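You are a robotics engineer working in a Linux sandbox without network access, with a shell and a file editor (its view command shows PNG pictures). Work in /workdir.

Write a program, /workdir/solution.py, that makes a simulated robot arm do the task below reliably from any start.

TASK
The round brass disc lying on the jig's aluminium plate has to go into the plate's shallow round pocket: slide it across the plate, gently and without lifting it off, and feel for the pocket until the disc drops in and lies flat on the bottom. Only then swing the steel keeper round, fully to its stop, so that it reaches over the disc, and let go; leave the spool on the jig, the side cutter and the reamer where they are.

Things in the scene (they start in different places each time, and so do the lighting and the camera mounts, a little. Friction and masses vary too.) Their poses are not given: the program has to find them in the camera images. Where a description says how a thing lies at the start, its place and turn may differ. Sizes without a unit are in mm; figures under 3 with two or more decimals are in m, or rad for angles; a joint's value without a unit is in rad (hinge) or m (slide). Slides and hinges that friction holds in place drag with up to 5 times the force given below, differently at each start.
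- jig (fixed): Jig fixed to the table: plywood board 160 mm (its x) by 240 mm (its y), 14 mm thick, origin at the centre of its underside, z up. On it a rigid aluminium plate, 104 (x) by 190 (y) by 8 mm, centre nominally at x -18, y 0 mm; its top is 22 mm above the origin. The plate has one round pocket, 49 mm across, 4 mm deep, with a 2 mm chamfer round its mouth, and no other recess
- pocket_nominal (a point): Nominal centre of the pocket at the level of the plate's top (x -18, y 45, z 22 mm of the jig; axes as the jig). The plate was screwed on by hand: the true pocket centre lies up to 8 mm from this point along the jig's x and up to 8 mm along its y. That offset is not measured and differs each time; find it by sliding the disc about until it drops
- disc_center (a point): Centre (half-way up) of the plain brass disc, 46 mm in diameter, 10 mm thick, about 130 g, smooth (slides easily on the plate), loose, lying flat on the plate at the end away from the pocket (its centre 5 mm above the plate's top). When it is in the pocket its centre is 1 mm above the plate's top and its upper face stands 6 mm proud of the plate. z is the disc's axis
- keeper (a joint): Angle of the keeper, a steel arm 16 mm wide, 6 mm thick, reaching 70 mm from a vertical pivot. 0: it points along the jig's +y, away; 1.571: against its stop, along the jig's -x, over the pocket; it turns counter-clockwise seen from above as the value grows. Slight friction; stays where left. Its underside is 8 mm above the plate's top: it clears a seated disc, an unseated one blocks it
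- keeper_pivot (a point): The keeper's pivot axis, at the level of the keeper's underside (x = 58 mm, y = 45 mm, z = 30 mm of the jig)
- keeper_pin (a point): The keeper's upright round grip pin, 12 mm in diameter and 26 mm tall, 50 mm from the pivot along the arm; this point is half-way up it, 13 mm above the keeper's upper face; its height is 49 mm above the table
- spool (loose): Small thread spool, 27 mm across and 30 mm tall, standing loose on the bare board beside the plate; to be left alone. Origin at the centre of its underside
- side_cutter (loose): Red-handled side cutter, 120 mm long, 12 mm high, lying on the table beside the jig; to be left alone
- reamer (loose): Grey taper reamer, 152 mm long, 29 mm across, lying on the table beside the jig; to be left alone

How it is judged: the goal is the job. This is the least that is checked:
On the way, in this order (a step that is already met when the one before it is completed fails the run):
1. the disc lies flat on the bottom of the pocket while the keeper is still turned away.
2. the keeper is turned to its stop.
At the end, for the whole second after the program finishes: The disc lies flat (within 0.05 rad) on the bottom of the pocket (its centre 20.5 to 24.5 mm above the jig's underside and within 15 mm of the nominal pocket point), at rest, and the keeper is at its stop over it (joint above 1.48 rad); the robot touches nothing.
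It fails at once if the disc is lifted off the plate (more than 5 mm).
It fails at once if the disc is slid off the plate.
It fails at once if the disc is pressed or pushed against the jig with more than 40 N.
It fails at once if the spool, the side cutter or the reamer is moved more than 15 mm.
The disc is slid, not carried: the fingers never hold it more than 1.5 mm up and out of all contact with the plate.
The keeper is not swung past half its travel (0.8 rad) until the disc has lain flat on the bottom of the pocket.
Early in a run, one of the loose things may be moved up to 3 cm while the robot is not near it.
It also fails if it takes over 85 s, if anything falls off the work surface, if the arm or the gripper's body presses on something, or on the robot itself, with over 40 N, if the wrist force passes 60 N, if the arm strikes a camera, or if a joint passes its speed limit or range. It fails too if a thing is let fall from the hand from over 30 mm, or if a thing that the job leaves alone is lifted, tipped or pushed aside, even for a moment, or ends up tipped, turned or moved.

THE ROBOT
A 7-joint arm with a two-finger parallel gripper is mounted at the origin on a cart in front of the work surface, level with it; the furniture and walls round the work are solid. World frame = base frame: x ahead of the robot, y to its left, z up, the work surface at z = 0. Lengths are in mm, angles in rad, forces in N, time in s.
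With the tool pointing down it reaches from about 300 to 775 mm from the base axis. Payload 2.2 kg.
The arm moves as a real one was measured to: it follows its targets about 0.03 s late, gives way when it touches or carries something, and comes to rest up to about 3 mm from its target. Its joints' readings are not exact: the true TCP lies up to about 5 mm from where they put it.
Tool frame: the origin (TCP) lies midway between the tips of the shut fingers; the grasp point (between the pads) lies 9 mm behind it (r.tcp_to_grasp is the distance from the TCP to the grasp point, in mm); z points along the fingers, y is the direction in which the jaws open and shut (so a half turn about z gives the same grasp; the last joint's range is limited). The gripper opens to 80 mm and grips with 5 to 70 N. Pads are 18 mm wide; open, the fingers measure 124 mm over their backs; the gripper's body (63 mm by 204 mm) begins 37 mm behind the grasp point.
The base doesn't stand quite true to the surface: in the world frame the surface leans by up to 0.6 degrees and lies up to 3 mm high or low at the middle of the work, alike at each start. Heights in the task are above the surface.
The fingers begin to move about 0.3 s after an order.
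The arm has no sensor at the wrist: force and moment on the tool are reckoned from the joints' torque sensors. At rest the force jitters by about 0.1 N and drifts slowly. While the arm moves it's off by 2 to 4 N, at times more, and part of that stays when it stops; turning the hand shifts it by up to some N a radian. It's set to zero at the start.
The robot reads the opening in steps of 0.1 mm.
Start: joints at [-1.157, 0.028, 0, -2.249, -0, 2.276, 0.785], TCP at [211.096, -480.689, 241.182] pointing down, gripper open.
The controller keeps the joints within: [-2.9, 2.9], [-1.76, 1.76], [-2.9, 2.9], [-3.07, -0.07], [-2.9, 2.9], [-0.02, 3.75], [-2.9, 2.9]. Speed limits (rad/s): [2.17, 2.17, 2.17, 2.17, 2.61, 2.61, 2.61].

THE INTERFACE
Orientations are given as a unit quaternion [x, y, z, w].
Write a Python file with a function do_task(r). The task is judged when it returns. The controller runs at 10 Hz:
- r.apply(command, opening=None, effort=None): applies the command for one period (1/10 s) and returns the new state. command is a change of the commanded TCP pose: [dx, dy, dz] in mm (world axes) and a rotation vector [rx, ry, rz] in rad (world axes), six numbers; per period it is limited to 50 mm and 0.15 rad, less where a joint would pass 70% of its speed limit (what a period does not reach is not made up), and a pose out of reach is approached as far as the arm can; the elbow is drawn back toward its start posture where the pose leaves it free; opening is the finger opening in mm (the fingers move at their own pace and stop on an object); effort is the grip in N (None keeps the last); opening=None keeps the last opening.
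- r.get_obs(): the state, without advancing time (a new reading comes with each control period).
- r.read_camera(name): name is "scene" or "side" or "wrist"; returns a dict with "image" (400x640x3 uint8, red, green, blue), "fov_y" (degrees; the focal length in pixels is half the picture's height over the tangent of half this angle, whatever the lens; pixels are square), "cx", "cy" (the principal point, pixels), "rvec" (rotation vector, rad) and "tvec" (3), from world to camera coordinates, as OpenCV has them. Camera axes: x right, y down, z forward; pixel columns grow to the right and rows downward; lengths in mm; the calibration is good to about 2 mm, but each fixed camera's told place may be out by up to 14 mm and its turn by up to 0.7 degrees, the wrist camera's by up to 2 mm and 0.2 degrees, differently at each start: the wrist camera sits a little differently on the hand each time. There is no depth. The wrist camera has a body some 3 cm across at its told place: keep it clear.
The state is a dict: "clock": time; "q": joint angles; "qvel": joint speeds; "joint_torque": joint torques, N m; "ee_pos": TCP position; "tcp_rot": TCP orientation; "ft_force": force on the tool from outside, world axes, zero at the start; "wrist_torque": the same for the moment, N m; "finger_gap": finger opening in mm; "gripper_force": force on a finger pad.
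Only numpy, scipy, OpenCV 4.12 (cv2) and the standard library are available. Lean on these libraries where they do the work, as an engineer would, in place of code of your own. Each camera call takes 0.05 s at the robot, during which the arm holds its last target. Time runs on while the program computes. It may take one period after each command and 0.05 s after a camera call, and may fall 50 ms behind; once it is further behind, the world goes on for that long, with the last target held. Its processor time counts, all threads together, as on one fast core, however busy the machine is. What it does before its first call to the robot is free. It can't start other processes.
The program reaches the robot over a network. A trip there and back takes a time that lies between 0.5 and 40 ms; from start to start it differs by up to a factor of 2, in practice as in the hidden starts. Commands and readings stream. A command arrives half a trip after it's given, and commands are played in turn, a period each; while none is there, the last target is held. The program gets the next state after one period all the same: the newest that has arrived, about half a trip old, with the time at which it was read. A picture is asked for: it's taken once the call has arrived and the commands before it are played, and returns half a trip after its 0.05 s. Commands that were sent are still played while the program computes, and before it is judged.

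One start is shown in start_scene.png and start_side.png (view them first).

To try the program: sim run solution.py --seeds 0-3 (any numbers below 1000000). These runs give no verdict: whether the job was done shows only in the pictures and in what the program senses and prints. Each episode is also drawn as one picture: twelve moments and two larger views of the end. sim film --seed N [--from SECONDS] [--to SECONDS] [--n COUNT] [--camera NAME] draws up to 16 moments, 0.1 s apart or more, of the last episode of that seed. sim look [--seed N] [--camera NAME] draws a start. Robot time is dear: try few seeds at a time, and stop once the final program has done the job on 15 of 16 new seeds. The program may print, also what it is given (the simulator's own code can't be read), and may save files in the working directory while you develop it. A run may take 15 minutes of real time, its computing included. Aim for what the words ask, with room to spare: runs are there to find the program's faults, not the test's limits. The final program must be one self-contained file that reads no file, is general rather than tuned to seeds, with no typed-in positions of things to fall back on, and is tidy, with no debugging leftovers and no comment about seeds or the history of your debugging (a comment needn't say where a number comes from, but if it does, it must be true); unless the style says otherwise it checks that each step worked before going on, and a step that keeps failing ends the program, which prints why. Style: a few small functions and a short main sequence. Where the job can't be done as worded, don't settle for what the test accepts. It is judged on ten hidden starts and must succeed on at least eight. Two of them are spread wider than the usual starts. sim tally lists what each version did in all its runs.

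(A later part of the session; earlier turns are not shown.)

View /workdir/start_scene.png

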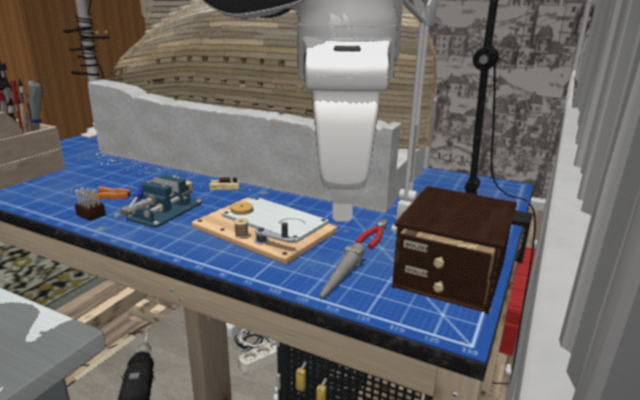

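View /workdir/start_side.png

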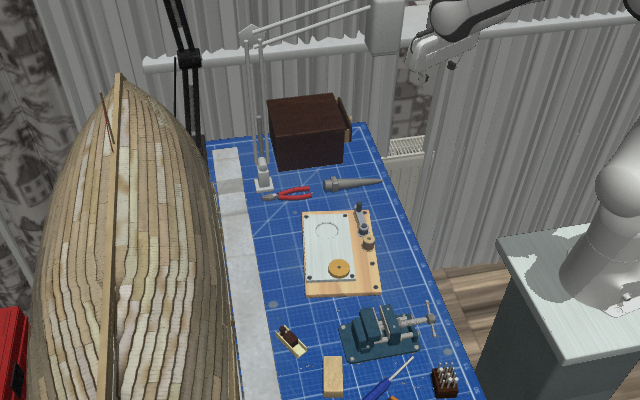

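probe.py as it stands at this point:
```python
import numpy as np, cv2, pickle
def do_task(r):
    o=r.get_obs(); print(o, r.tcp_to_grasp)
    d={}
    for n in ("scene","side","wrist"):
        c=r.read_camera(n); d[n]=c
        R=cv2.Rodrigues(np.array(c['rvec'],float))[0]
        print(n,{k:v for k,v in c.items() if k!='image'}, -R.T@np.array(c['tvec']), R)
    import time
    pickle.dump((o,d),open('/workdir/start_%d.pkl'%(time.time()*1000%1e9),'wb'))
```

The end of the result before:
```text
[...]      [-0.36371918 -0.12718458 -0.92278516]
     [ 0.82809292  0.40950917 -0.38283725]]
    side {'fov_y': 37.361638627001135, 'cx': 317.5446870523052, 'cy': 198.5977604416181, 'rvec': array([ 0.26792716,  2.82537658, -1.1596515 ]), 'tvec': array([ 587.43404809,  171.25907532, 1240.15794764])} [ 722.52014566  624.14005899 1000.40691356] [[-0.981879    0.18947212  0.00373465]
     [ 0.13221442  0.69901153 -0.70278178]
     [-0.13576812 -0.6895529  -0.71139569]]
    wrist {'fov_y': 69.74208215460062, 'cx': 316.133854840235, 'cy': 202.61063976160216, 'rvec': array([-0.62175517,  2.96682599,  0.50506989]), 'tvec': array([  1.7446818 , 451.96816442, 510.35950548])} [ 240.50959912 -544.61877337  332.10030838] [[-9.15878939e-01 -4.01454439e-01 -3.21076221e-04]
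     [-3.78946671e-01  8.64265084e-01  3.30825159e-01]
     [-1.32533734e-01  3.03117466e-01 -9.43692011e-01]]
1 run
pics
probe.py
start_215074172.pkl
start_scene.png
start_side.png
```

```bash
cd /workdir; python3 -c "
import cv2,numpy as np
a=[cv2.imread('pics/look_%d.png'%i) for i in range(1,5)]
print([x.shape for x in a])
cv2.imwrite('m.png',np.vstack([np.hstack(a[:2]),np.hstack(a[2:])]))"
```

View /workdir/m.png

```text
[(400, 640, 3), (400, 640, 3), (400, 640, 3), (400, 640, 3)]
```

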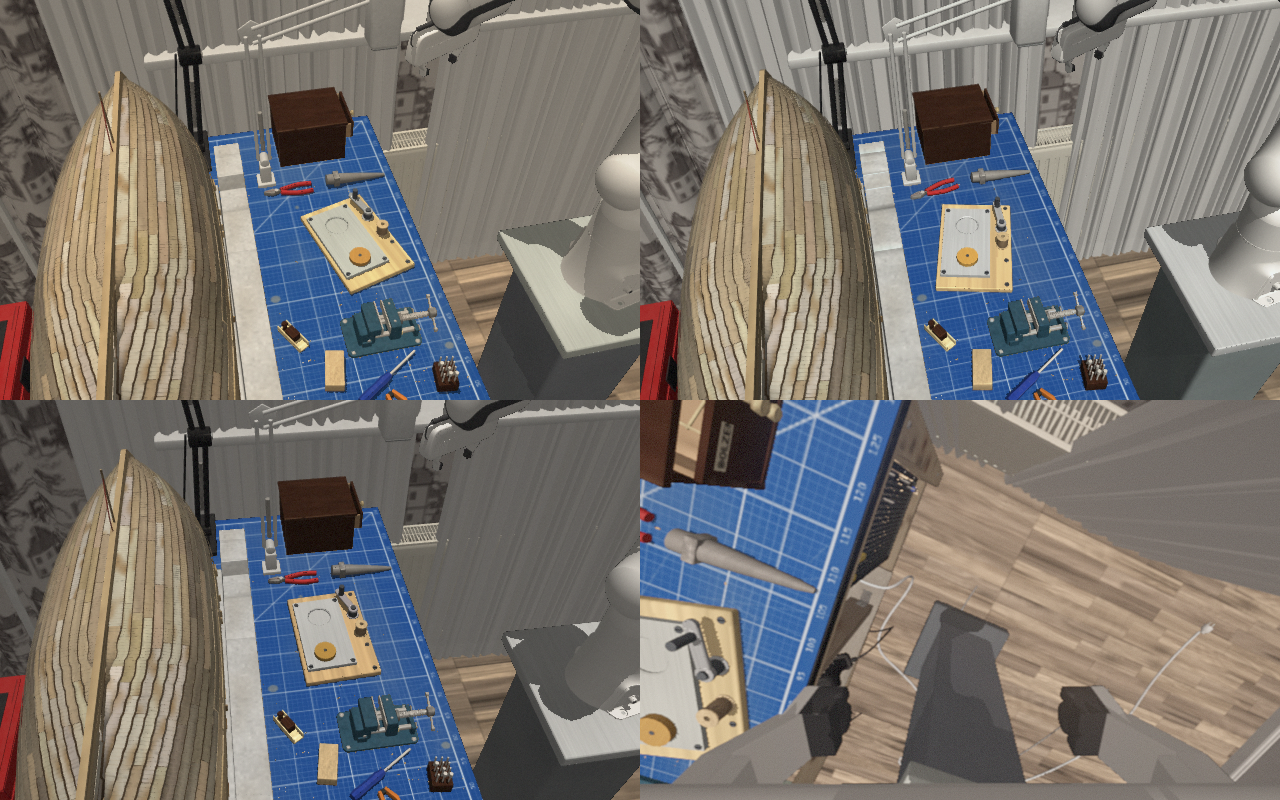

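```bash
cd /workdir; cat > g.py <<'E'
import pickle,glob,numpy as np,cv2
o,d=pickle.load(open(glob.glob('start_*.pkl')[0],'rb'))
def ray(c,u,v):
    R=cv2.Rodrigues(c['rvec'])[0]; f=200/np.tan(np.radians(c['fov_y']/2))
    return -R.T@c['tvec'], R.T@np.array([(u-c['cx'])/f,(v-c['cy'])/f,1])
def bp(c,u,v,z):
    p,r=ray(c,u,v); return (p+r*(z-p[2])/r[2]).round()
def tri(a,b):
    p,r=ray(d['scene'],*a);q,s=ray(d['side'],*b)
    t=np.linalg.lstsq(np.c_[r,-s],q-p,rcond=None)[0]; return (p+r*t[0]).round(),(q+s*t[1]).round()
for uv in [(304,211),(373,210),(381,293),(305,295),(339,268),(327,230)]: print(bp(d['side'],*uv,14))
print('lampbase',bp(d['side'],264,188,0),'wall',bp(d['side'],250,260,0),bp(d['side'],280,390,0),'chest',bp(d['side'],277,168,0),bp(d['side'],343,162,0),'vise',bp(d['side'],345,335,0),bp(d['side'],410,320,0))
print(tri((398,122),(214,150)), tri((405,222),(338,100)))
cv2.imwrite('m.png',np.vstack([cv2.resize(d[n]['image'][...,::-1],None,fx=1.6,fy=1.6) for n in ('scene','side')]))
E
python3 g.py
```

View /workdir/m.png

```text
[ 572. -298.   14.]
[ 416. -272.   14.]
[459. -44.  14.]
[611. -68.  14.]
[ 529. -122.   14.]
[ 532. -232.   14.]
lampbase [ 652. -405.    0.] wall [ 710. -190.    0.] [690. 118.   0.] chest [ 611. -470.    0.] [ 444. -462.    0.] vise [550.  29.   0.] [416.  20.   0.]
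(array([ 758., -382.,  167.]), array([ 755., -377.,  161.])) (array([ 418., -496.,  106.]), array([ 446., -530.,  143.]))
```

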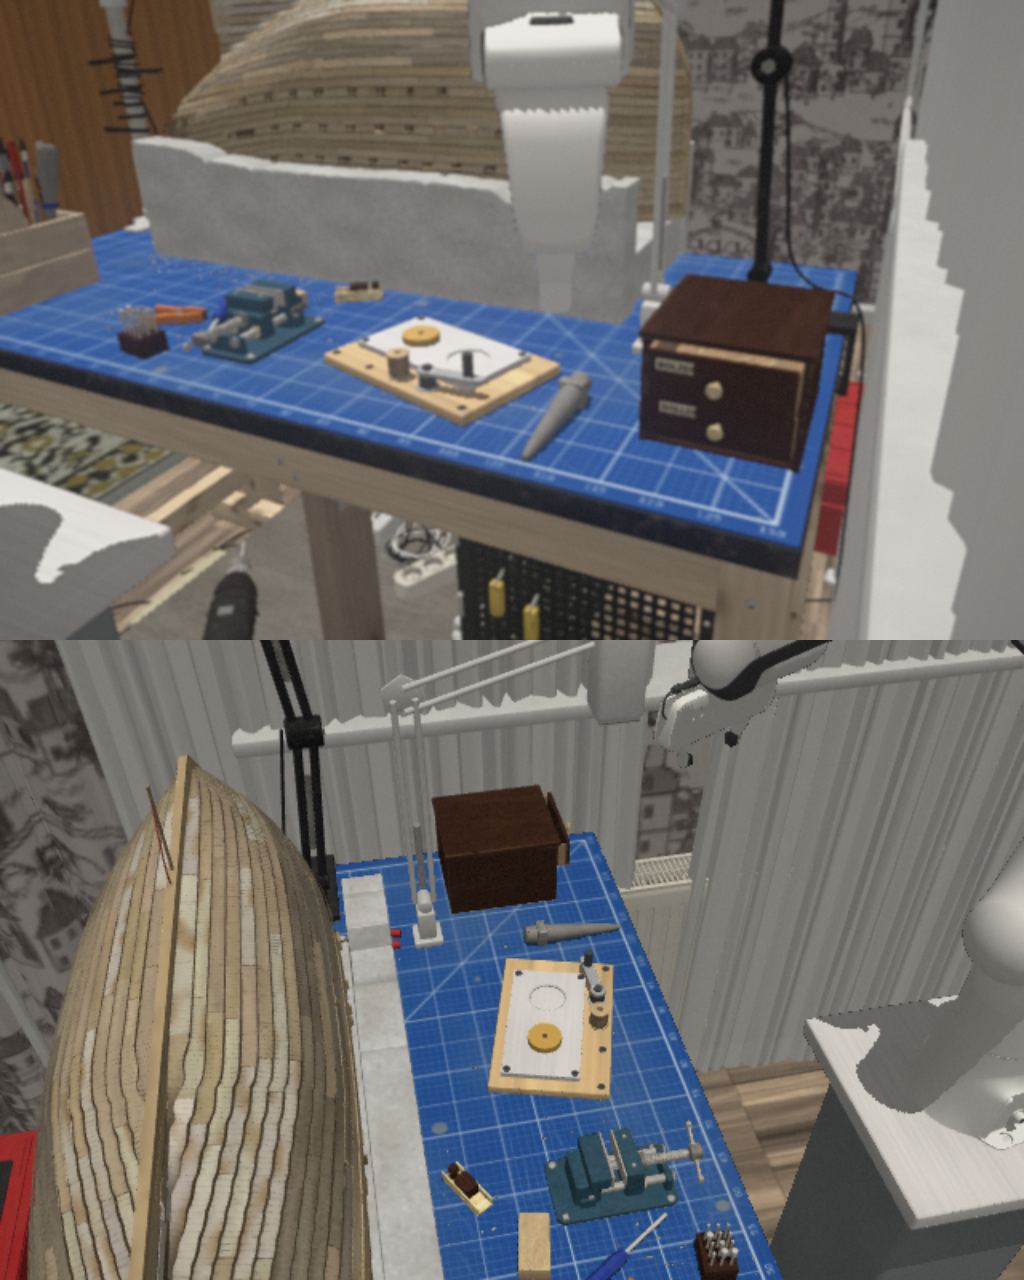

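```bash
cd /workdir; mkdir -p looks; for s in $(seq 10 29); do p=$(sim look --seed $s --camera side | awk '{print $2}'); cp $p looks/side_$s.png; done
cat >> g.py <<'E'
for uv in [(385,50),(250,30),(385,0)]:
  p,r=ray(d['side'],*uv)
  print([ (p+r*(y-p[1])/r[1]).round() for y in (-350,-405,-500,-600)])
print(tri((425,18),(250,30)))
a=[cv2.imread('looks/side_%d.png'%s)[140:370,220:476] for s in range(10,30)]
cv2.imwrite('m.png',np.vstack([np.hstack(a[i:i+5]) for i in range(0,20,5)]))
E
python3 g.py
```

View /workdir/m.png

```text
[ 572. -298.   14.]
[ 416. -272.   14.]
[459. -44.  14.]
[611. -68.  14.]
[ 529. -122.   14.]
[ 532. -232.   14.]
lampbase [ 652. -405.    0.] wall [ 710. -190.    0.] [690. 118.   0.] chest [ 611. -470.    0.] [ 444. -462.    0.] vise [550.  29.   0.] [416.  20.   0.]
(array([ 758., -382.,  167.]), array([ 755., -377.,  161.])) (array([ 418., -496.,  106.]), array([ 446., -530.,  143.]))
[array([ 398., -350.,  383.]), array([ 380., -405.,  348.]), array([ 348., -500.,  288.]), array([ 315., -600.,  225.])]
[array([ 657., -350.,  453.]), array([ 653., -405.,  422.]), array([ 647., -500.,  369.]), array([ 640., -600.,  313.])]
[array([ 407., -350.,  488.]), array([ 389., -405.,  459.]), array([ 359., -500.,  409.]), array([ 326., -600.,  356.])]
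(array([ 646., -458.,  374.]), array([ 649., -466.,  388.]))
```

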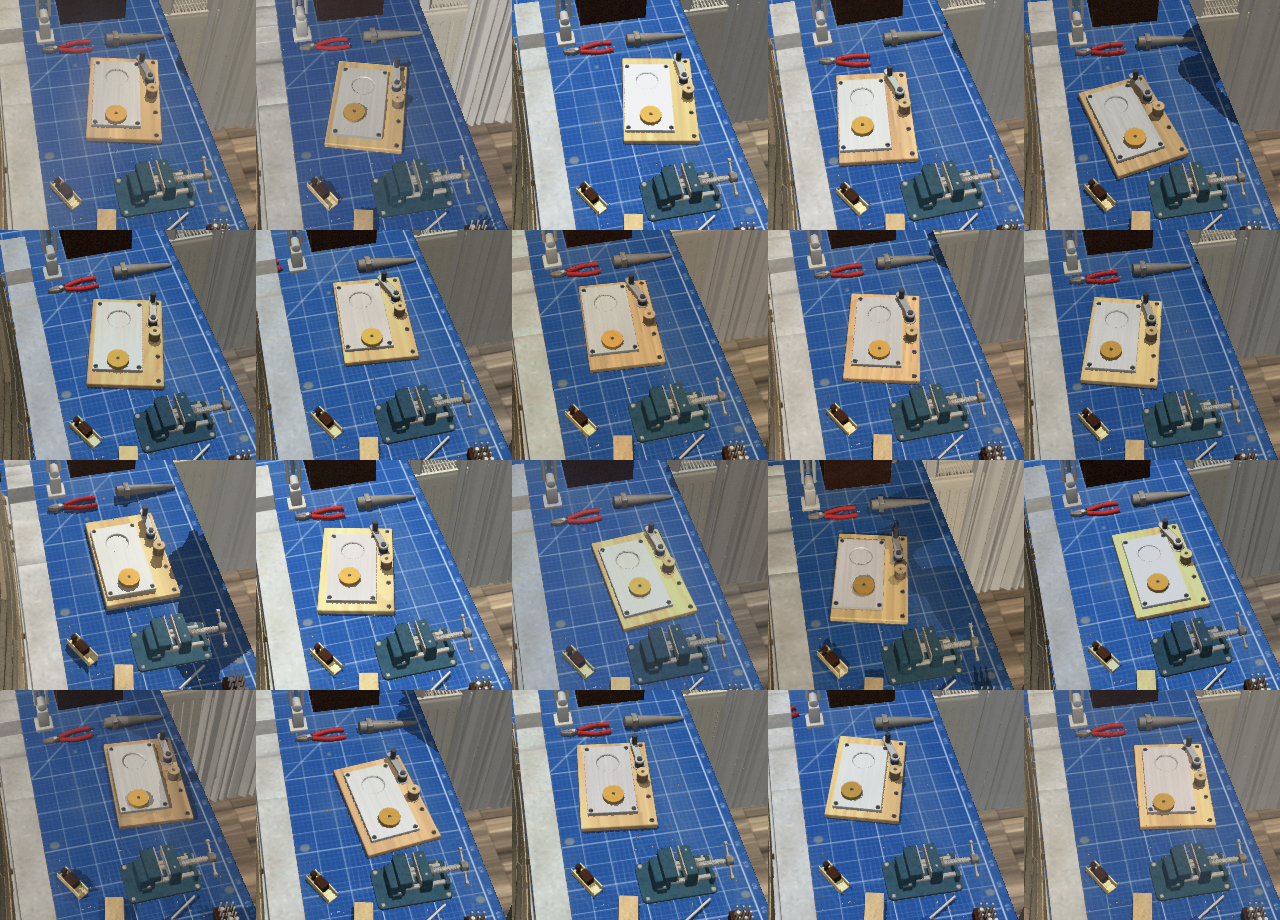

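```bash
cd /workdir; cat >> g.py <<'E'
print('head',tri((265,14),(385,52)))
E
python3 g.py | tail -1
cat > base.py <<'E'
import cv2
import numpy as np
from scipy.optimize import least_squares
from scipy.spatial.transform import Rotation

cv2.setNumThreads(1)
def rot2(a):
    return np.array([[np.cos(a), -np.sin(a)], [np.sin(a), np.cos(a)]])

class View:
    def __init__(self, shot):
        self.image = shot["image"]
        self.rot = cv2.Rodrigues(np.asarray(shot["rvec"], float))[0]
        self.shift = np.asarray(shot["tvec"], float)
        f = self.image.shape[0] / 2 / np.tan(np.radians(shot["fov_y"]) / 2)
        self.K = np.array([[f, 0, shot["cx"]], [0, f, shot["cy"]], [0, 0, 1]])
        self.eye = -self.rot.T @ self.shift
    def project(self, p):
        q = (np.asarray(p) @ self.rot.T + self.shift) @ self.K.T
        return q[..., :2] / q[..., 2:]
    def top_view(self, corner, z, size, step):
        plane = np.array([[step, 0, corner[0]], [0, step, corner[1]], [0, 0, z]], float)
        H = self.rot @ plane
        H[:, 2] += self.shift
        return cv2.warpPerspective(self.image, self.K @ H, size, flags=cv2.INTER_LINEAR | cv2.WARP_INVERSE_MAP)

def coarse(view):
    step=4; corner=np.array([200.,-600.])
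    top=view.top_view(corner,18,(160,250),step).astype(np.float32)
    warm=(top[...,0]-top[...,2])/(top[...,0]+top[...,2]+10)
    warm=np.clip(warm,-0.25,0.25)
    g=np.stack(np.meshgrid(*[np.arange(-42,43)*step]*2),-1)
    best=(-1,)
    for yaw in np.arange(0,2*np.pi,np.radians(5)):
        p=g@rot2(yaw)
        t=np.full(g.shape[:2],-0.25,np.float32)
        t[(abs(p[...,0])<80)&(abs(p[...,1])<120)]=0.22
        t[(abs(p[...,0]+18)<52)&(abs(p[...,1])<95)]=0.02
        m=((abs(p[...,0])<105)&(abs(p[...,1])<145))
        t=np.where(m,t-t[m].mean(),0).astype(np.float32)
        s=cv2.matchTemplate(warm,t,cv2.TM_CCORR)/(t**2).sum()
        _,v,_,loc=cv2.minMaxLoc(s)
        if v>best[0]: best=(v,corner+(np.array(loc)+42)*step,yaw)
    return best
E
cat > t1.py <<'E'
from base import *
import pickle,glob,time
o,d=pickle.load(open(glob.glob('start_*.pkl')[0],'rb'))
for s in range(10,30):
    c=dict(d['side']); c['image']=cv2.imread('looks/side_%d.png'%s)[...,::-1].copy()
    t=time.time(); b=coarse(View(c)); print(s,round(b[0],2),b[1],np.degrees(b[2]).round(),round(time.time()-t,2))
E
python3 t1.py
```

```text
head (array([ 406., -295.,  395.]), array([ 413., -305.,  407.]))
10 0.81 [ 500. -200.] 165.0 0.06
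11 0.79 [ 532. -188.] 165.0 0.06
12 0.8 [ 452. -192.] 170.0 0.06
13 0.8 [ 548. -160.] 175.0 0.05
14 0.87 [ 552. -140.] 190.0 0.05
15 0.86 [ 504. -164.] 165.0 0.06
16 0.83 [ 508. -232.] 175.0 0.06
17 0.81 [ 532. -224.] 175.0 0.06
18 0.85 [ 524. -184.] 165.0 0.06
19 0.89 [ 560. -176.] 165.0 0.06
20 0.78 [ 488. -196.] 180.0 0.06
21 0.79 [ 556. -180.] 170.0 0.06
22 0.78 [ 500. -148.] 185.0 0.06
23 0.91 [ 556. -160.] 165.0 0.06
24 0.72 [ 484. -168.] 185.0 0.06
25 0.8 [ 448. -216.] 175.0 0.06
26 0.78 [ 500. -156.] 185.0 0.06
27 0.76 [ 544. -216.] 175.0 0.06
28 0.81 [ 548. -240.] 165.0 0.06
29 0.81 [ 444. -204.] 170.0 0.06
```

```bash
cd /workdir; cat base.py > probe.py; cat >> probe.py <<'E'
import pickle,time
def down(yaw): return Rotation.from_euler('z',yaw)*Rotation.from_euler('x',np.pi)
class Arm:
    def __init__(s,r):
        s.r=r; s.o=r.get_obs(); s.p=s.o['ee_pos'].copy(); s.R=Rotation.from_quat(s.o['tcp_rot'])
    def step(s,p,R,**k):
        s.o=s.r.apply(np.r_[p-s.p,(R*s.R.inv()).as_rotvec()],**k); s.p=np.array(p,float); s.R=R
    def move(s,p,yaw,v=200):
        p=np.array(p,float);p0,R0=s.p,s.R; w=(down(yaw)*R0.inv()).as_rotvec()
        n=int(max(np.linalg.norm(p-p0)/v,np.linalg.norm(w)/0.8)*15)+2
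        for i in range(1,n+1):
            u=i/n;u=u*u*(3-2*u); s.step(p0+u*(p-p0),Rotation.from_rotvec(u*w)*R0)
            if np.linalg.norm(s.o['ft_force'])>15: raise RuntimeError('bump %s'%s.o)
        for i in range(4): s.step(s.p,s.R)
        print(s.o['clock'],s.p,(s.o['ee_pos']-s.p).round(1),s.o['ft_force'].round(1),s.o['q'].round(2))
def do_task(r):
    a=Arm(r); D=[]
    def snap(*ns):
        for n in ns: D.append((n,r.read_camera(n),a.o))
    v,c,yaw=coarse(View(r.read_camera('side'))); print(v,c,yaw)
    h=yaw-np.pi
    try:
        a.move([220,-290,200],-0.7); snap('scene','side')
        a.move([360,-150,150],h); snap('scene','side')
        for off,z in [((-40,0),130),((-40,-45),100),((-40,45),100)]:
            a.move([*(c+rot2(h)@off),z],h); snap('wrist')
        snap('scene','side')
    finally:
        pickle.dump(D,open('/workdir/view_%d.pkl'%(time.time()*1000%1e9),'wb'))
E
sim run probe.py --seeds 14; cat > show.py <<'E'
import pickle,glob,cv2,numpy as np
D=pickle.load(open(sorted(glob.glob('view_*.pkl'))[-1],'rb'))
a=[c['image'][...,::-1] for n,c,o in D]
while len(a)%3: a.append(a[0]*0)
cv2.imwrite('m.png',np.vstack([np.hstack(a[i:i+3]) for i in range(0,len(a),3)]))
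E
python3 show.py
```

View /workdir/m.png

```text
seed 14: ran (10.46 s)
  peaks (forces smoothed over 0.04 s; joint_speed as a share of its limit): {'wrist_N': 1.19, 'joint_speed': 0.27}
  printed:
    0.842273473739624 [ 580. -144.] 3.4033920413889427
    2.0583 [ 220. -290.  200.] [-0.2 -0.5  0. ] [ 0.4 -0.4 -0.7] [-0.98 -0.37  0.07 -2.8   0.03  2.43  0.54]
    4.5917 [ 360. -150.  150.] [-0.4 -0.3  0.7] [0.4 1.  0.7] [-0.53 -0.15  0.14 -2.75  0.04  2.61  0.1 ]
    6.6167 [ 541.36296695 -154.3527618   130.        ] [ 0.1 -1.  -0.2] [0.1 0.7 0.3] [-0.38  0.32  0.1  -2.18 -0.05  2.5   0.28]
    7.6833 [ 553.00982398 -197.81942399  100.        ] [-0.1 -1.  -0.4] [ 0.1 -0.2 -0.9] [-0.4   0.44  0.05 -2.08 -0.04  2.52  0.21]
    8.95 [ 529.71610992 -110.88609962  100.        ] [-0.  -0.7 -0.1] [0.1 1.8 0.1] [-0.27  0.34  0.06 -2.25 -0.03  2.59  0.34]
seed 14 drawn, picture: /workdir/pics/film_2_14.png
1 run
```

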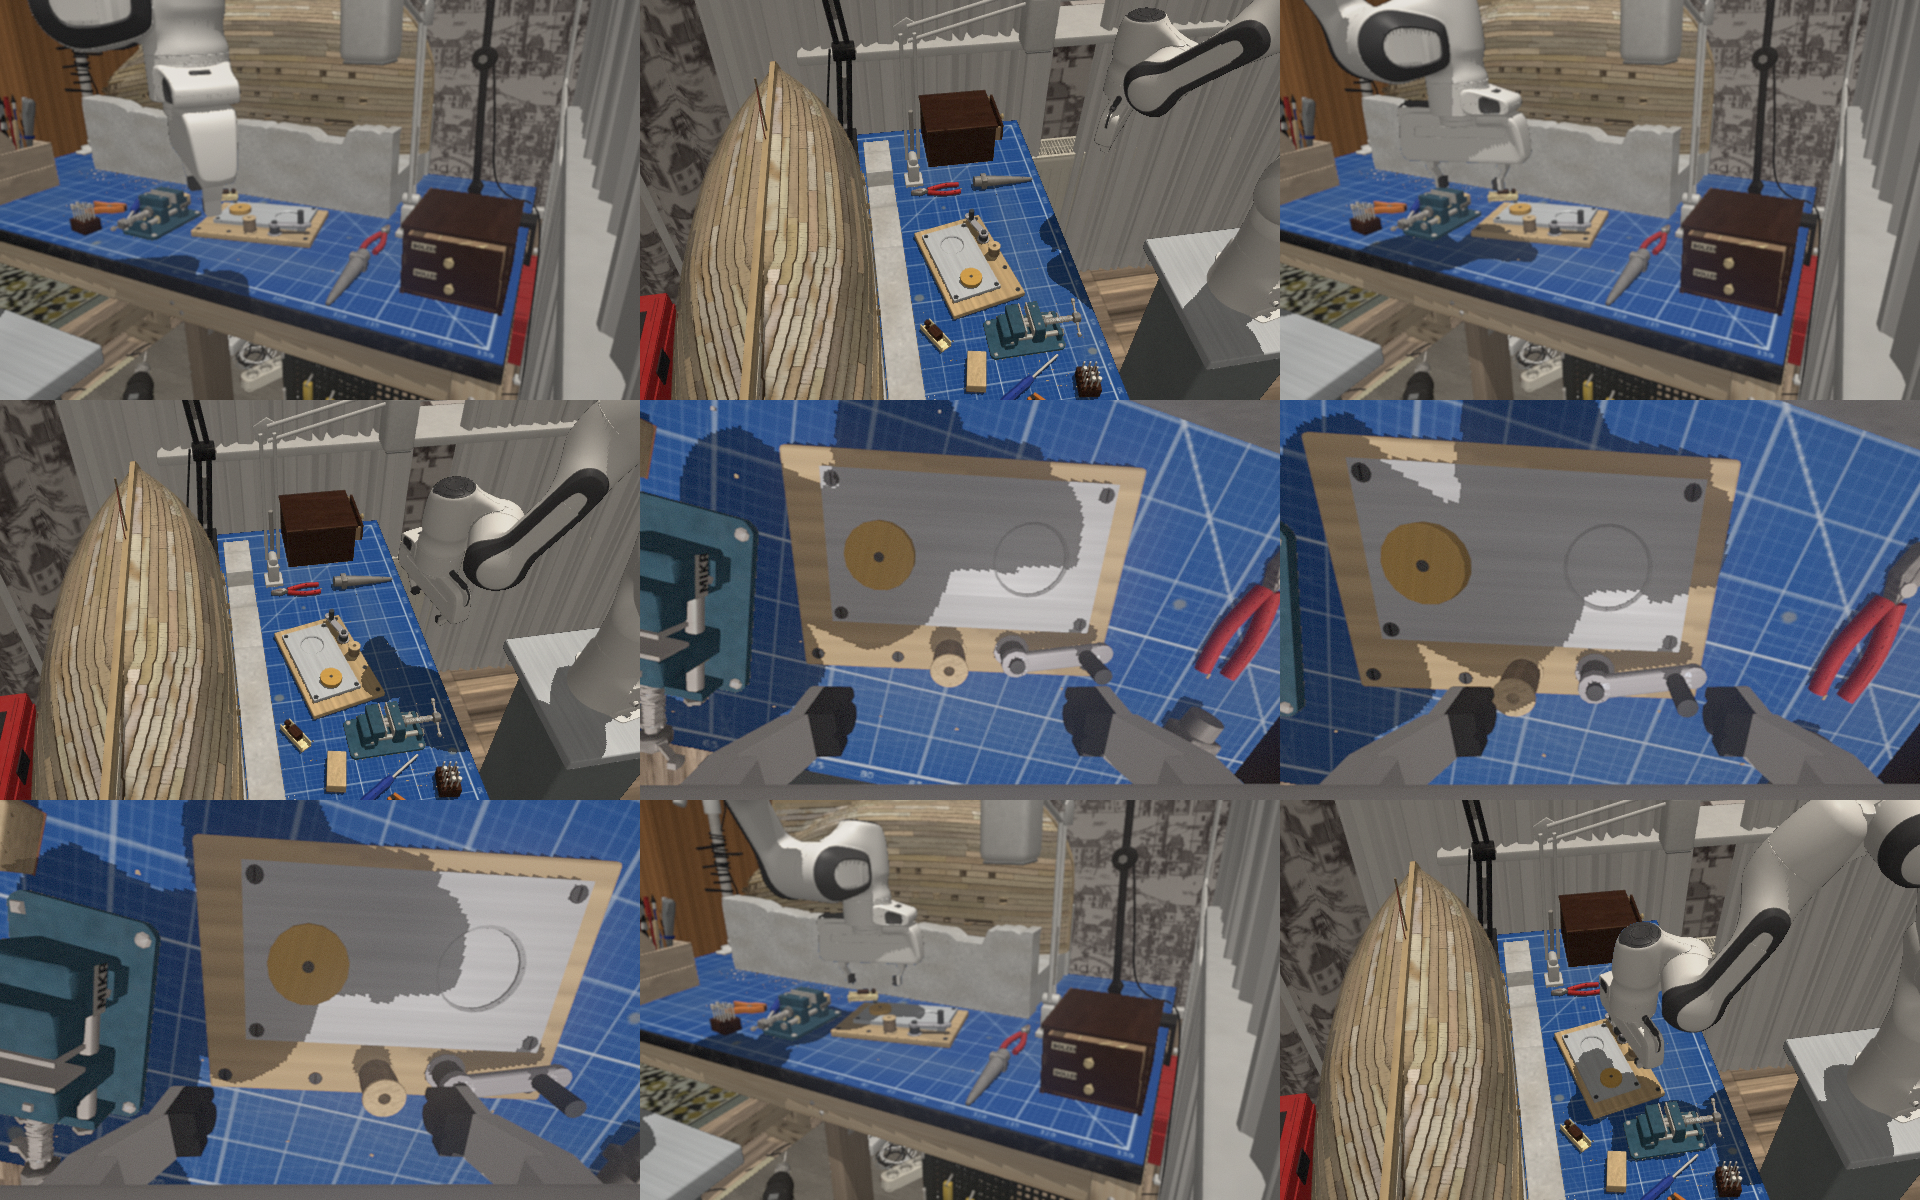

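```bash
cd /workdir; cat > t2.py <<'E'
from base import *
import pickle,glob
D=pickle.load(open(sorted(glob.glob('view_*.pkl'))[-1],'rb'))
V=[View(c) for n,c,o in D]
def tri(*obs):
    s=least_squares(lambda p:np.concatenate([V[i].project(p)-uv for i,uv in obs]),[500,-100,50]); return s.x.round(),s.fun.round(1)
print('lamp',tri((0,(370,60)),(1,(398,52))))
print('vice E',tri((4,(62,160)),(6,(102,168))), 'bolt',tri((4,(102,134)),(6,(143,140))))
print('vice jaw',tri((4,(52,203)),(6,(85,238))))
print('disc',tri((4,(239,157)),(5,(142,166)),(6,(308,167))))
print('pin',tri((4,(464,277)),(5,(409,307)),(6,(576,308))))
print('pivot',tri((4,(377,266)),(5,(314,292))))
for i in (4,5,6):
    o=D[i][2]; print(Rotation.from_quat(o['tcp_rot']).inv().apply(V[i].eye-o['ee_pos']))
cv2.imwrite('m.png',np.vstack([cv2.resize(V[i].image[...,::-1],None,fx=2,fy=2,interpolation=cv2.INTER_CUBIC) for i in (4,6)]))
E
python3 t2.py
```

View /workdir/m.png

```text
lamp (array([ 391., -425.,  352.]), array([-1.1,  1.3, -1.1, -2.8]))
vice E (array([537.,   8.,  44.]), array([ 0.4, -1.3, -0.3,  1.1])) bolt (array([551.,   2.,  18.]), array([-0.1,  0.4,  0.1, -0.4]))
vice jaw (array([514.,  -2.,  67.]), array([-4.1,  7. ,  3.4, -5.9]))
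disc (array([565., -96.,  37.]), array([-0.2, -0.1,  0.1,  0.7,  0.1, -0.6]))
pin (array([ 533., -255.,   63.]), array([ 0.4, -0.6, -0.1,  0.9, -0.2, -0.4]))
pivot (array([ 514., -206.,   43.]), array([-0., -0.,  0.,  0.]))
[ 70.88333534  -1.22383699 -91.79813412]
[ 70.86112932  -1.19874539 -91.81138198]
[ 70.88663052  -1.23755717 -91.8055234 ]
```

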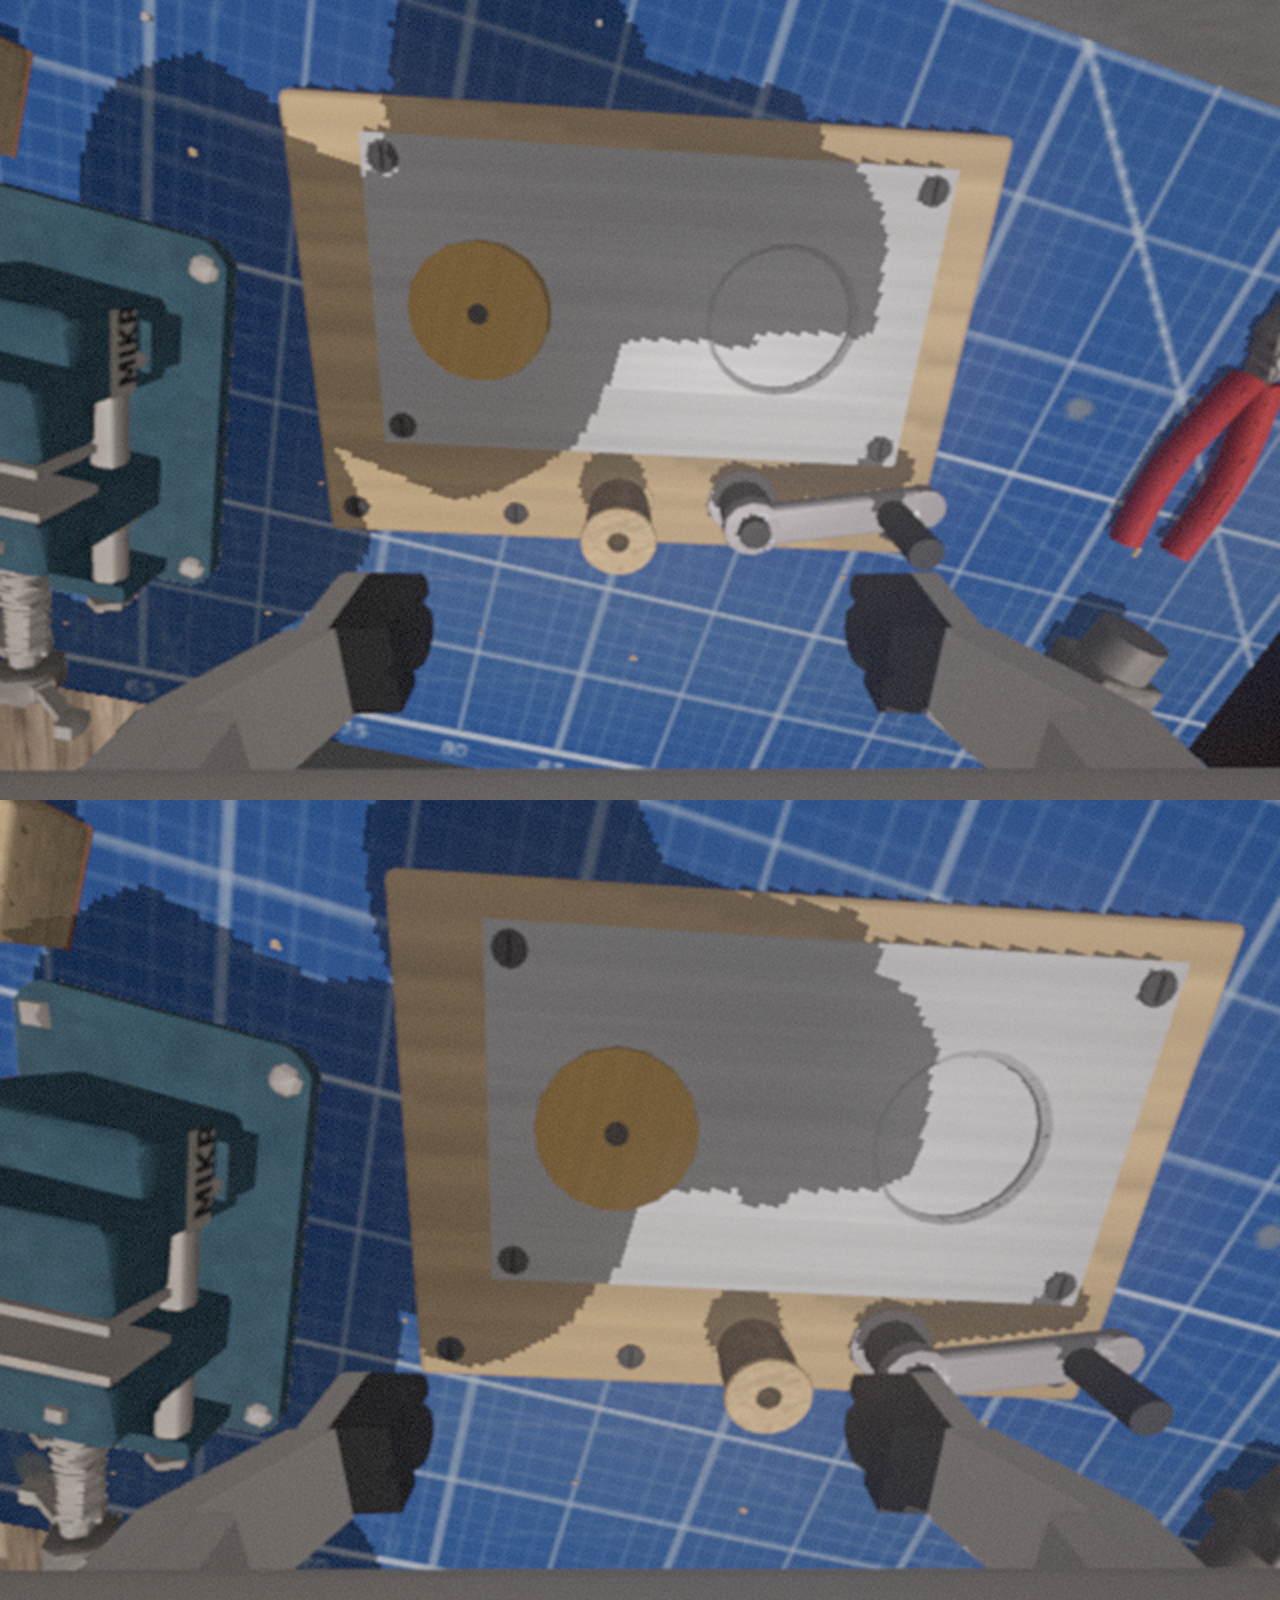

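```bash
cd /workdir; cat >> t2.py <<'E'
print('jawtip',tri((4,(49,245)),(6,(84,271))), 'bar',tri((4,(19,236)),(6,(55,264))),'block',tri((4,(40,160)),(6,(69,170))))
def bp(i,u,v,z):
    r=V[i].rot.T@np.linalg.inv(V[i].K)@[u,v,1]; return (V[i].eye+r*(z-V[i].eye[2])/r[2]).round()
print('wall',bp(4,475,0,2),bp(4,639,55,2),bp(5,520,3,2),bp(5,639,45,2))
print('chest',bp(4,639,320,2),bp(4,592,380,2))
print('plate',[bp(4,u/2,v/2,25) for u,v in [(360,131),(959,170),(895,466),(385,441)]], 'pocket',bp(4,390.5,160,25))
E
python3 t2.py | tail -4
```

```text
jawtip (array([481.,   9.,  55.]), array([-0.3,  0.3,  0.2, -0.3])) bar (array([499.,   7.,  76.]), array([ 0.1, -0.1, -0.1,  0.1])) block (array([519.,  50.,  12.]), array([-0.2,  0.6,  0.2, -0.5]))
wall [ 698. -220.    2.] [ 697. -343.    2.] [ 702. -277.    2.] [ 701. -354.    2.]
chest [ 501. -481.    2.] [ 422. -481.    2.]
plate [array([609., -48.,  25.]), array([ 647., -233.,   25.]), array([ 546., -255.,   25.]), array([506., -69.,  25.])] pocket [ 587. -195.   25.]
```

```bash
cd /workdir; cat > solution.py <<'E'
"""Slide the brass disc into the jig's pocket, then swing the keeper over it.

The jig, the disc and the keeper are found in the pictures. The shut fingertips
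press lightly on the disc and drag it until they feel it drop; then the keeper
is taken by its pin and turned until its stop is felt. Units: mm, rad, N, s.
"""
from dataclasses import dataclass

import cv2
import numpy as np
from scipy.ndimage import gaussian_filter1d, map_coordinates
from scipy.optimize import least_squares
from scipy.spatial.transform import Rotation

cv2.setNumThreads(1)

# The jig, in its own frame.
BOARD_HALF, BOARD_TOP = np.array([80.0, 120.0]), 14.0
PLATE_HALF, PLATE_TOP = np.array([52.0, 95.0]), 22.0
PLATE_CENTRE = np.array([-18.0, 0.0])
POCKET, POCKET_DEPTH = np.array([-18.0, 45.0]), 4.0
DISC_RADIUS, DISC_HEIGHT = 23.0, 10.0
PIVOT, KEEPER_STOP = np.array([58.0, 45.0]), np.pi / 2
PIN_ARM, PIN_RADIUS, PIN_FOOT, PIN_TOP = 50.0, 6.0, 36.0, 62.0

PERIOD = 0.1
PRESS = 8.0          # fingertip force on the disc
BUMP = 25.0          # force that ends any move
TRIES = 3


class Failure(Exception):
    """A step did not work; the message says why."""


def rot2(angle):
    c, s = np.cos(angle), np.sin(angle)
    return np.array([[c, -s], [s, c]])


def circle(radius, count):
    angles = np.linspace(0, 2 * np.pi, count, endpoint=False)
    return radius * np.c_[np.cos(angles), np.sin(angles)]


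@dataclass
class Jig:
    origin: np.ndarray       # world x, y, z
    yaw: float
    offset: np.ndarray       # of the plate from its nominal place, jig axes

    def world(self, xy, z):
        flat = np.asarray(xy, float) @ rot2(self.yaw).T
        return self.origin + np.concatenate([flat, np.full_like(flat[..., :1], z)], axis=-1)

    @property
    def pocket(self):
        return POCKET + self.offset

    @property
    def hand_yaw(self):
        """Hand turn that lines the jaws up with the jig's y, camera away from the base."""
        return (self.yaw + np.pi / 2) % np.pi - np.pi / 2


def pin_place(angle):
    return PIVOT + rot2(angle) @ [0.0, PIN_ARM]


# ---------------------------------------------------------------- seeing

class View:
    """One calibrated picture. Its warmth (red against blue) hardly changes in shadow."""

    def __init__(self, shot):
        rgb = shot["image"].astype(np.float32)
        self.warmth = (rgb[..., 0] - rgb[..., 2]) / (rgb[..., 0] + rgb[..., 2] + 10)
        self.light = np.log(rgb.max(axis=2) + 10)
        f = rgb.shape[0] / 2 / np.tan(np.radians(shot["fov_y"]) / 2)
        lens = np.array([[f, 0, shot["cx"]], [0, f, shot["cy"]], [0, 0, 1]])
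        rot = cv2.Rodrigues(np.asarray(shot["rvec"], float))[0]
        self.matrix = lens @ np.c_[rot, shot["tvec"]]
        self.eye = -rot.T @ shot["tvec"]

    def project(self, points):
        p = points @ self.matrix[:, :3].T + self.matrix[:, 3]
        return p[..., :2] / p[..., 2:]

    def sample(self, channel, pixels):
        return map_coordinates(channel, [pixels[..., 1], pixels[..., 0]], order=1, mode="nearest")

    def warmth_from_above(self, corner, axes, size):
        """Warmth on a plane grid: pixel (u, v) lies at corner + axes @ (u, v)."""
        plane = np.vstack([np.c_[axes, corner], [0, 0, 1]])
        return cv2.warpPerspective(self.warmth, self.matrix @ plane, size,
                                   flags=cv2.INTER_LINEAR | cv2.WARP_INVERSE_MAP)

    def edges(self, points, outward, reach):
        """Pixels near the model points where the warmth falls fastest along `outward`."""
        start = self.project(points)
        normal = self.project(points + outward) - start
        normal /= np.linalg.norm(normal, axis=1, keepdims=True)
        steps = np.arange(-reach, reach + 0.1, 0.25)
        profile = self.sample(self.warmth, start[:, None] + steps[:, None] * normal[:, None])
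        fall = -4 * gaussian_filter1d(profile, 4, axis=1, order=1, mode="nearest")
        best = fall.argmax(axis=1)
        clear = (fall.max(axis=1) > 0.012) & (best > 0) & (best < len(steps) - 1)
        return start + steps[best, None] * normal, clear


def match_jig(view, centre, half_size, yaws):
    """Rough jig pose: best match of a warm board with a grey plate on the blue mat."""
    step, pad = 4.0, 42
    corner = np.r_[np.asarray(centre) - half_size, BOARD_TOP]
    size = (int(2 * half_size / step),) * 2
    top = np.clip(view.warmth_from_above(corner, step * np.eye(3, 2), size), -0.25, 0.25)
    grid = step * np.stack(np.meshgrid(*[np.arange(-pad, pad + 1)] * 2), axis=-1)
    found = []
    for yaw in yaws:
        p = grid @ rot2(yaw)
        model = np.full(p.shape[:2], -0.25, np.float32)
        model[(abs(p) < BOARD_HALF).all(axis=2)] = 0.22
        model[(abs(p - PLATE_CENTRE) < PLATE_HALF).all(axis=2)] = 0.02
        used = (abs(p) < BOARD_HALF + 25).all(axis=2)
        model = (model - model[used].mean()) * used
        _, score, _, place = cv2.minMaxLoc(cv2.matchTemplate(top, model, cv2.TM_CCORR))
        found.append((score / (model ** 2).sum(), place, yaw))
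    score, place, yaw = max(found)
    if score < 0.45:
        raise Failure(f"the jig is not in the picture (match {score:.2f})")
    return Jig(np.r_[corner[:2] + step * (np.array(place) + pad), 0.0], yaw, np.zeros(2))


def outline(half, count=30):
    """Points along a rectangle's sides, short of its corners, and their outward normals."""
    normals = np.repeat(circle(1, 4).round(), count, axis=0)
    along = np.tile(np.linspace(-0.9, 0.9, count), 4)[:, None]
    return (normals + along * normals[:, ::-1]) * half, normals


def fit_edges(view, model, start, reaches):
    """Fit model(params) -> (points, normals, tangents) to the picture's warmth edges.

    Returns the parameters and, for each point, whether an edge bears it out."""
    params = np.asarray(start, float)
    for reach in reaches:
        points, normals, tangents = model(params)
        pixels, clear = view.edges(points, normals, reach)
        along = view.project(points + tangents) - view.project(points)
        across = along[:, ::-1] * [1, -1] / np.linalg.norm(along, axis=1, keepdims=True)

        def misfit(p):
            return ((view.project(model(p)[0]) - pixels) * across).sum(axis=1) * clear

        params = least_squares(misfit, params, loss="cauchy", f_scale=reach / 6, max_nfev=15).x
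    return params, clear & (abs(misfit(params)) < 1.2)


def fit_jig(view, rough):
    """Jig pose and plate offset from the outlines of the board and the plate."""
    (board, normals), (plate, _) = outline(BOARD_HALF), outline(PLATE_HALF)
    normals = np.vstack([normals, -normals])         # the plate is colder than the board

    def model(p):
        jig = Jig(p[:3], p[3], p[4:])
        points = np.vstack([jig.world(board, BOARD_TOP),
                            jig.world(plate + PLATE_CENTRE + jig.offset, PLATE_TOP)])
        return points, jig.world(normals, 0) - p[:3], jig.world(normals[:, ::-1], 0) - p[:3]

    p, agree = fit_edges(view, model, np.r_[rough.origin, rough.yaw, rough.offset], (18, 10, 5, 3))
    if agree.mean() < 0.55 or abs(p[2]) > 15 or abs(p[4:]).max() > 14:
        raise Failure(f"the jig's outline does not fit ({agree.mean():.0%} of its edges agree)")
    return Jig(p[:3], p[3], p[4:])


def find_disc(view, jig, top):
    """Centre of the disc, in the jig's frame, given the height of its upper face."""
    corner = PLATE_CENTRE + jig.offset - PLATE_HALF
    plate = view.warmth_from_above(jig.world(corner, top), np.vstack([rot2(jig.yaw), [0, 0]]),
                                   tuple((2 * PLATE_HALF).astype(int)))
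    spot = cv2.getStructuringElement(cv2.MORPH_ELLIPSE, (45, 45)).astype(np.float32)
    mean = cv2.filter2D(plate - np.median(plate), -1, spot / spot.sum(),
                        borderType=cv2.BORDER_CONSTANT)
    _, contrast, _, place = cv2.minMaxLoc(mean)
    radial = circle(1, 72)
    normals = jig.world(radial, 0) - jig.origin
    # The silhouette follows the upper rim on the far side and the foot on the near side.
    near = (normals * (view.eye - jig.world(corner + place, top))).sum(axis=1) > DISC_RADIUS
    lower = np.outer(near, [0, 0, top - PLATE_TOP])

    def model(p):
        points = jig.world(p + DISC_RADIUS * radial, top) - lower
        return points, normals, np.cross([0, 0, 1], normals)

    centre, agree = fit_edges(view, model, corner + place, (8, 3))
    if contrast < 0.12 or agree.mean() < 0.4:
        raise Failure("the disc is not to be seen on the plate")
    return centre


def find_keeper(view, jig):
    """Keeper angle at which its pin's silhouette is darkest against what surrounds it."""
    def silhouette(angle, radius):
        ring = pin_place(angle) + circle(radius, 16)
        ends = np.vstack([jig.world(ring, PIN_FOOT), jig.world(ring, PIN_TOP)])
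        hull = cv2.convexHull(view.project(ends).astype(np.float32))[:, 0]
        share = np.linspace(0, 1, 60, endpoint=False)
        closed = np.vstack([hull, hull[:1]])
        run = np.r_[0, np.cumsum(np.linalg.norm(np.diff(closed, axis=0), axis=1))]
        return np.c_[[np.interp(share * run[-1], run, c) for c in closed.T]].T

    def contrast(angle):
        inside, outside = silhouette(angle, PIN_RADIUS - 2), silhouette(angle, PIN_RADIUS + 2)
        tint = abs(view.sample(view.warmth, inside)).mean()
        return view.sample(view.light, outside).mean() - view.sample(view.light, inside).mean() - tint

    angles = np.arange(-0.2, KEEPER_STOP + 0.2, 0.02)
    scores = gaussian_filter1d([contrast(a) for a in angles], 1)
    if scores.max() < 0.12:
        raise Failure("the keeper's pin is not to be seen")
    return angles[scores.argmax()]
E
cat > t3.py <<'E'
from solution import *
import pickle,glob,time
D=pickle.load(open(sorted(glob.glob('view_*.pkl'))[-1],'rb'))
r=match_jig(View(D[1][1]),(500,0),520,np.radians(np.arange(0,360,5))); print(r)
ims=[]
for i in (4,5,6):
    v=View(D[i][1]); t=time.time()
    j=match_jig(v,r.origin[:2],230,r.yaw+np.radians(np.arange(-12,13,2))); print(j,time.time()-t)
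    j=fit_jig(v,j); print(j,time.time()-t); d=find_disc(v,j,32); print(d,j.world(d,32),j.world(j.pocket,22),time.time()-t); k=find_keeper(v,j); print(k,time.time()-t)
    im=cv2.resize(D[i][1]['image'][...,::-1],None,fx=2,fy=2)
    for P in [j.world(outline(BOARD_HALF)[0],14),j.world(outline(PLATE_HALF)[0]+PLATE_CENTRE+j.offset,22),j.world(j.pocket+circle(26.5,24),22),j.world(d+circle(23,24),32),j.world(pin_place(k)+circle(6,12),62),j.world(PIVOT+circle(5,12),40)]:
        for u in v.project(P): cv2.circle(im,tuple((u*2+.5).round().astype(int)),1,(0,0,255),-1)
    ims.append(im)
cv2.imwrite('m.png',np.vstack(ims[:2]))
E
python3 t3.py
```

View /workdir/m.png

```text
Jig(origin=array([ 580., -148.,    0.]), yaw=np.float64(3.4033920413889427), offset=array([0., 0.]))
Jig(origin=array([ 562., -150.,    0.]), yaw=np.float64(3.3335788713091694), offset=array([0., 0.])) 0.015008926391601562
Jig(origin=array([ 560.91713708, -151.16219283,    3.08593406]), yaw=np.float64(3.3441630987655313), offset=array([2.10329449, 3.07211233])) 0.06151723861694336
[-14.82902902 -53.35344122] [564.7088864  -95.91626602  35.08593406] [ 586.16032377 -195.05313445   25.08593406] 0.07062625885009766
0.1999999999999998 0.09142041206359863
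Jig(origin=array([ 558., -150.,    0.]), yaw=np.float64(3.368485456349056), offset=array([0., 0.])) 0.014554500579833984
Jig(origin=array([ 561.31305185, -151.37460166,    3.85033458]), yaw=np.float64(3.3436470426295926), offset=array([1.88480105, 2.86660821])) 0.038987159729003906
[-14.82659028 -53.484476  ] [565.10462517 -96.00275932  35.85033458] [ 586.70639243 -195.03339313   25.85033458] 0.04759383201599121
0.2199999999999998 0.0676414966583252
Jig(origin=array([ 558., -150.,    0.]), yaw=np.float64(3.368485456349056), offset=array([0., 0.])) 0.022211551666259766
Jig(origin=array([ 560.52151555, -151.68105277,    2.51410332]), yaw=np.float64(3.3438139899340835), offset=array([1.85938393, 3.22668407])) 0.0644843578338623
[-14.60226798 -53.66699998] [564.04743419 -96.17482776  34.51410332] [ 586.01936345 -195.6832379    24.51410332] 0.07691359519958496
0.1999999999999998 0.10309767723083496
```

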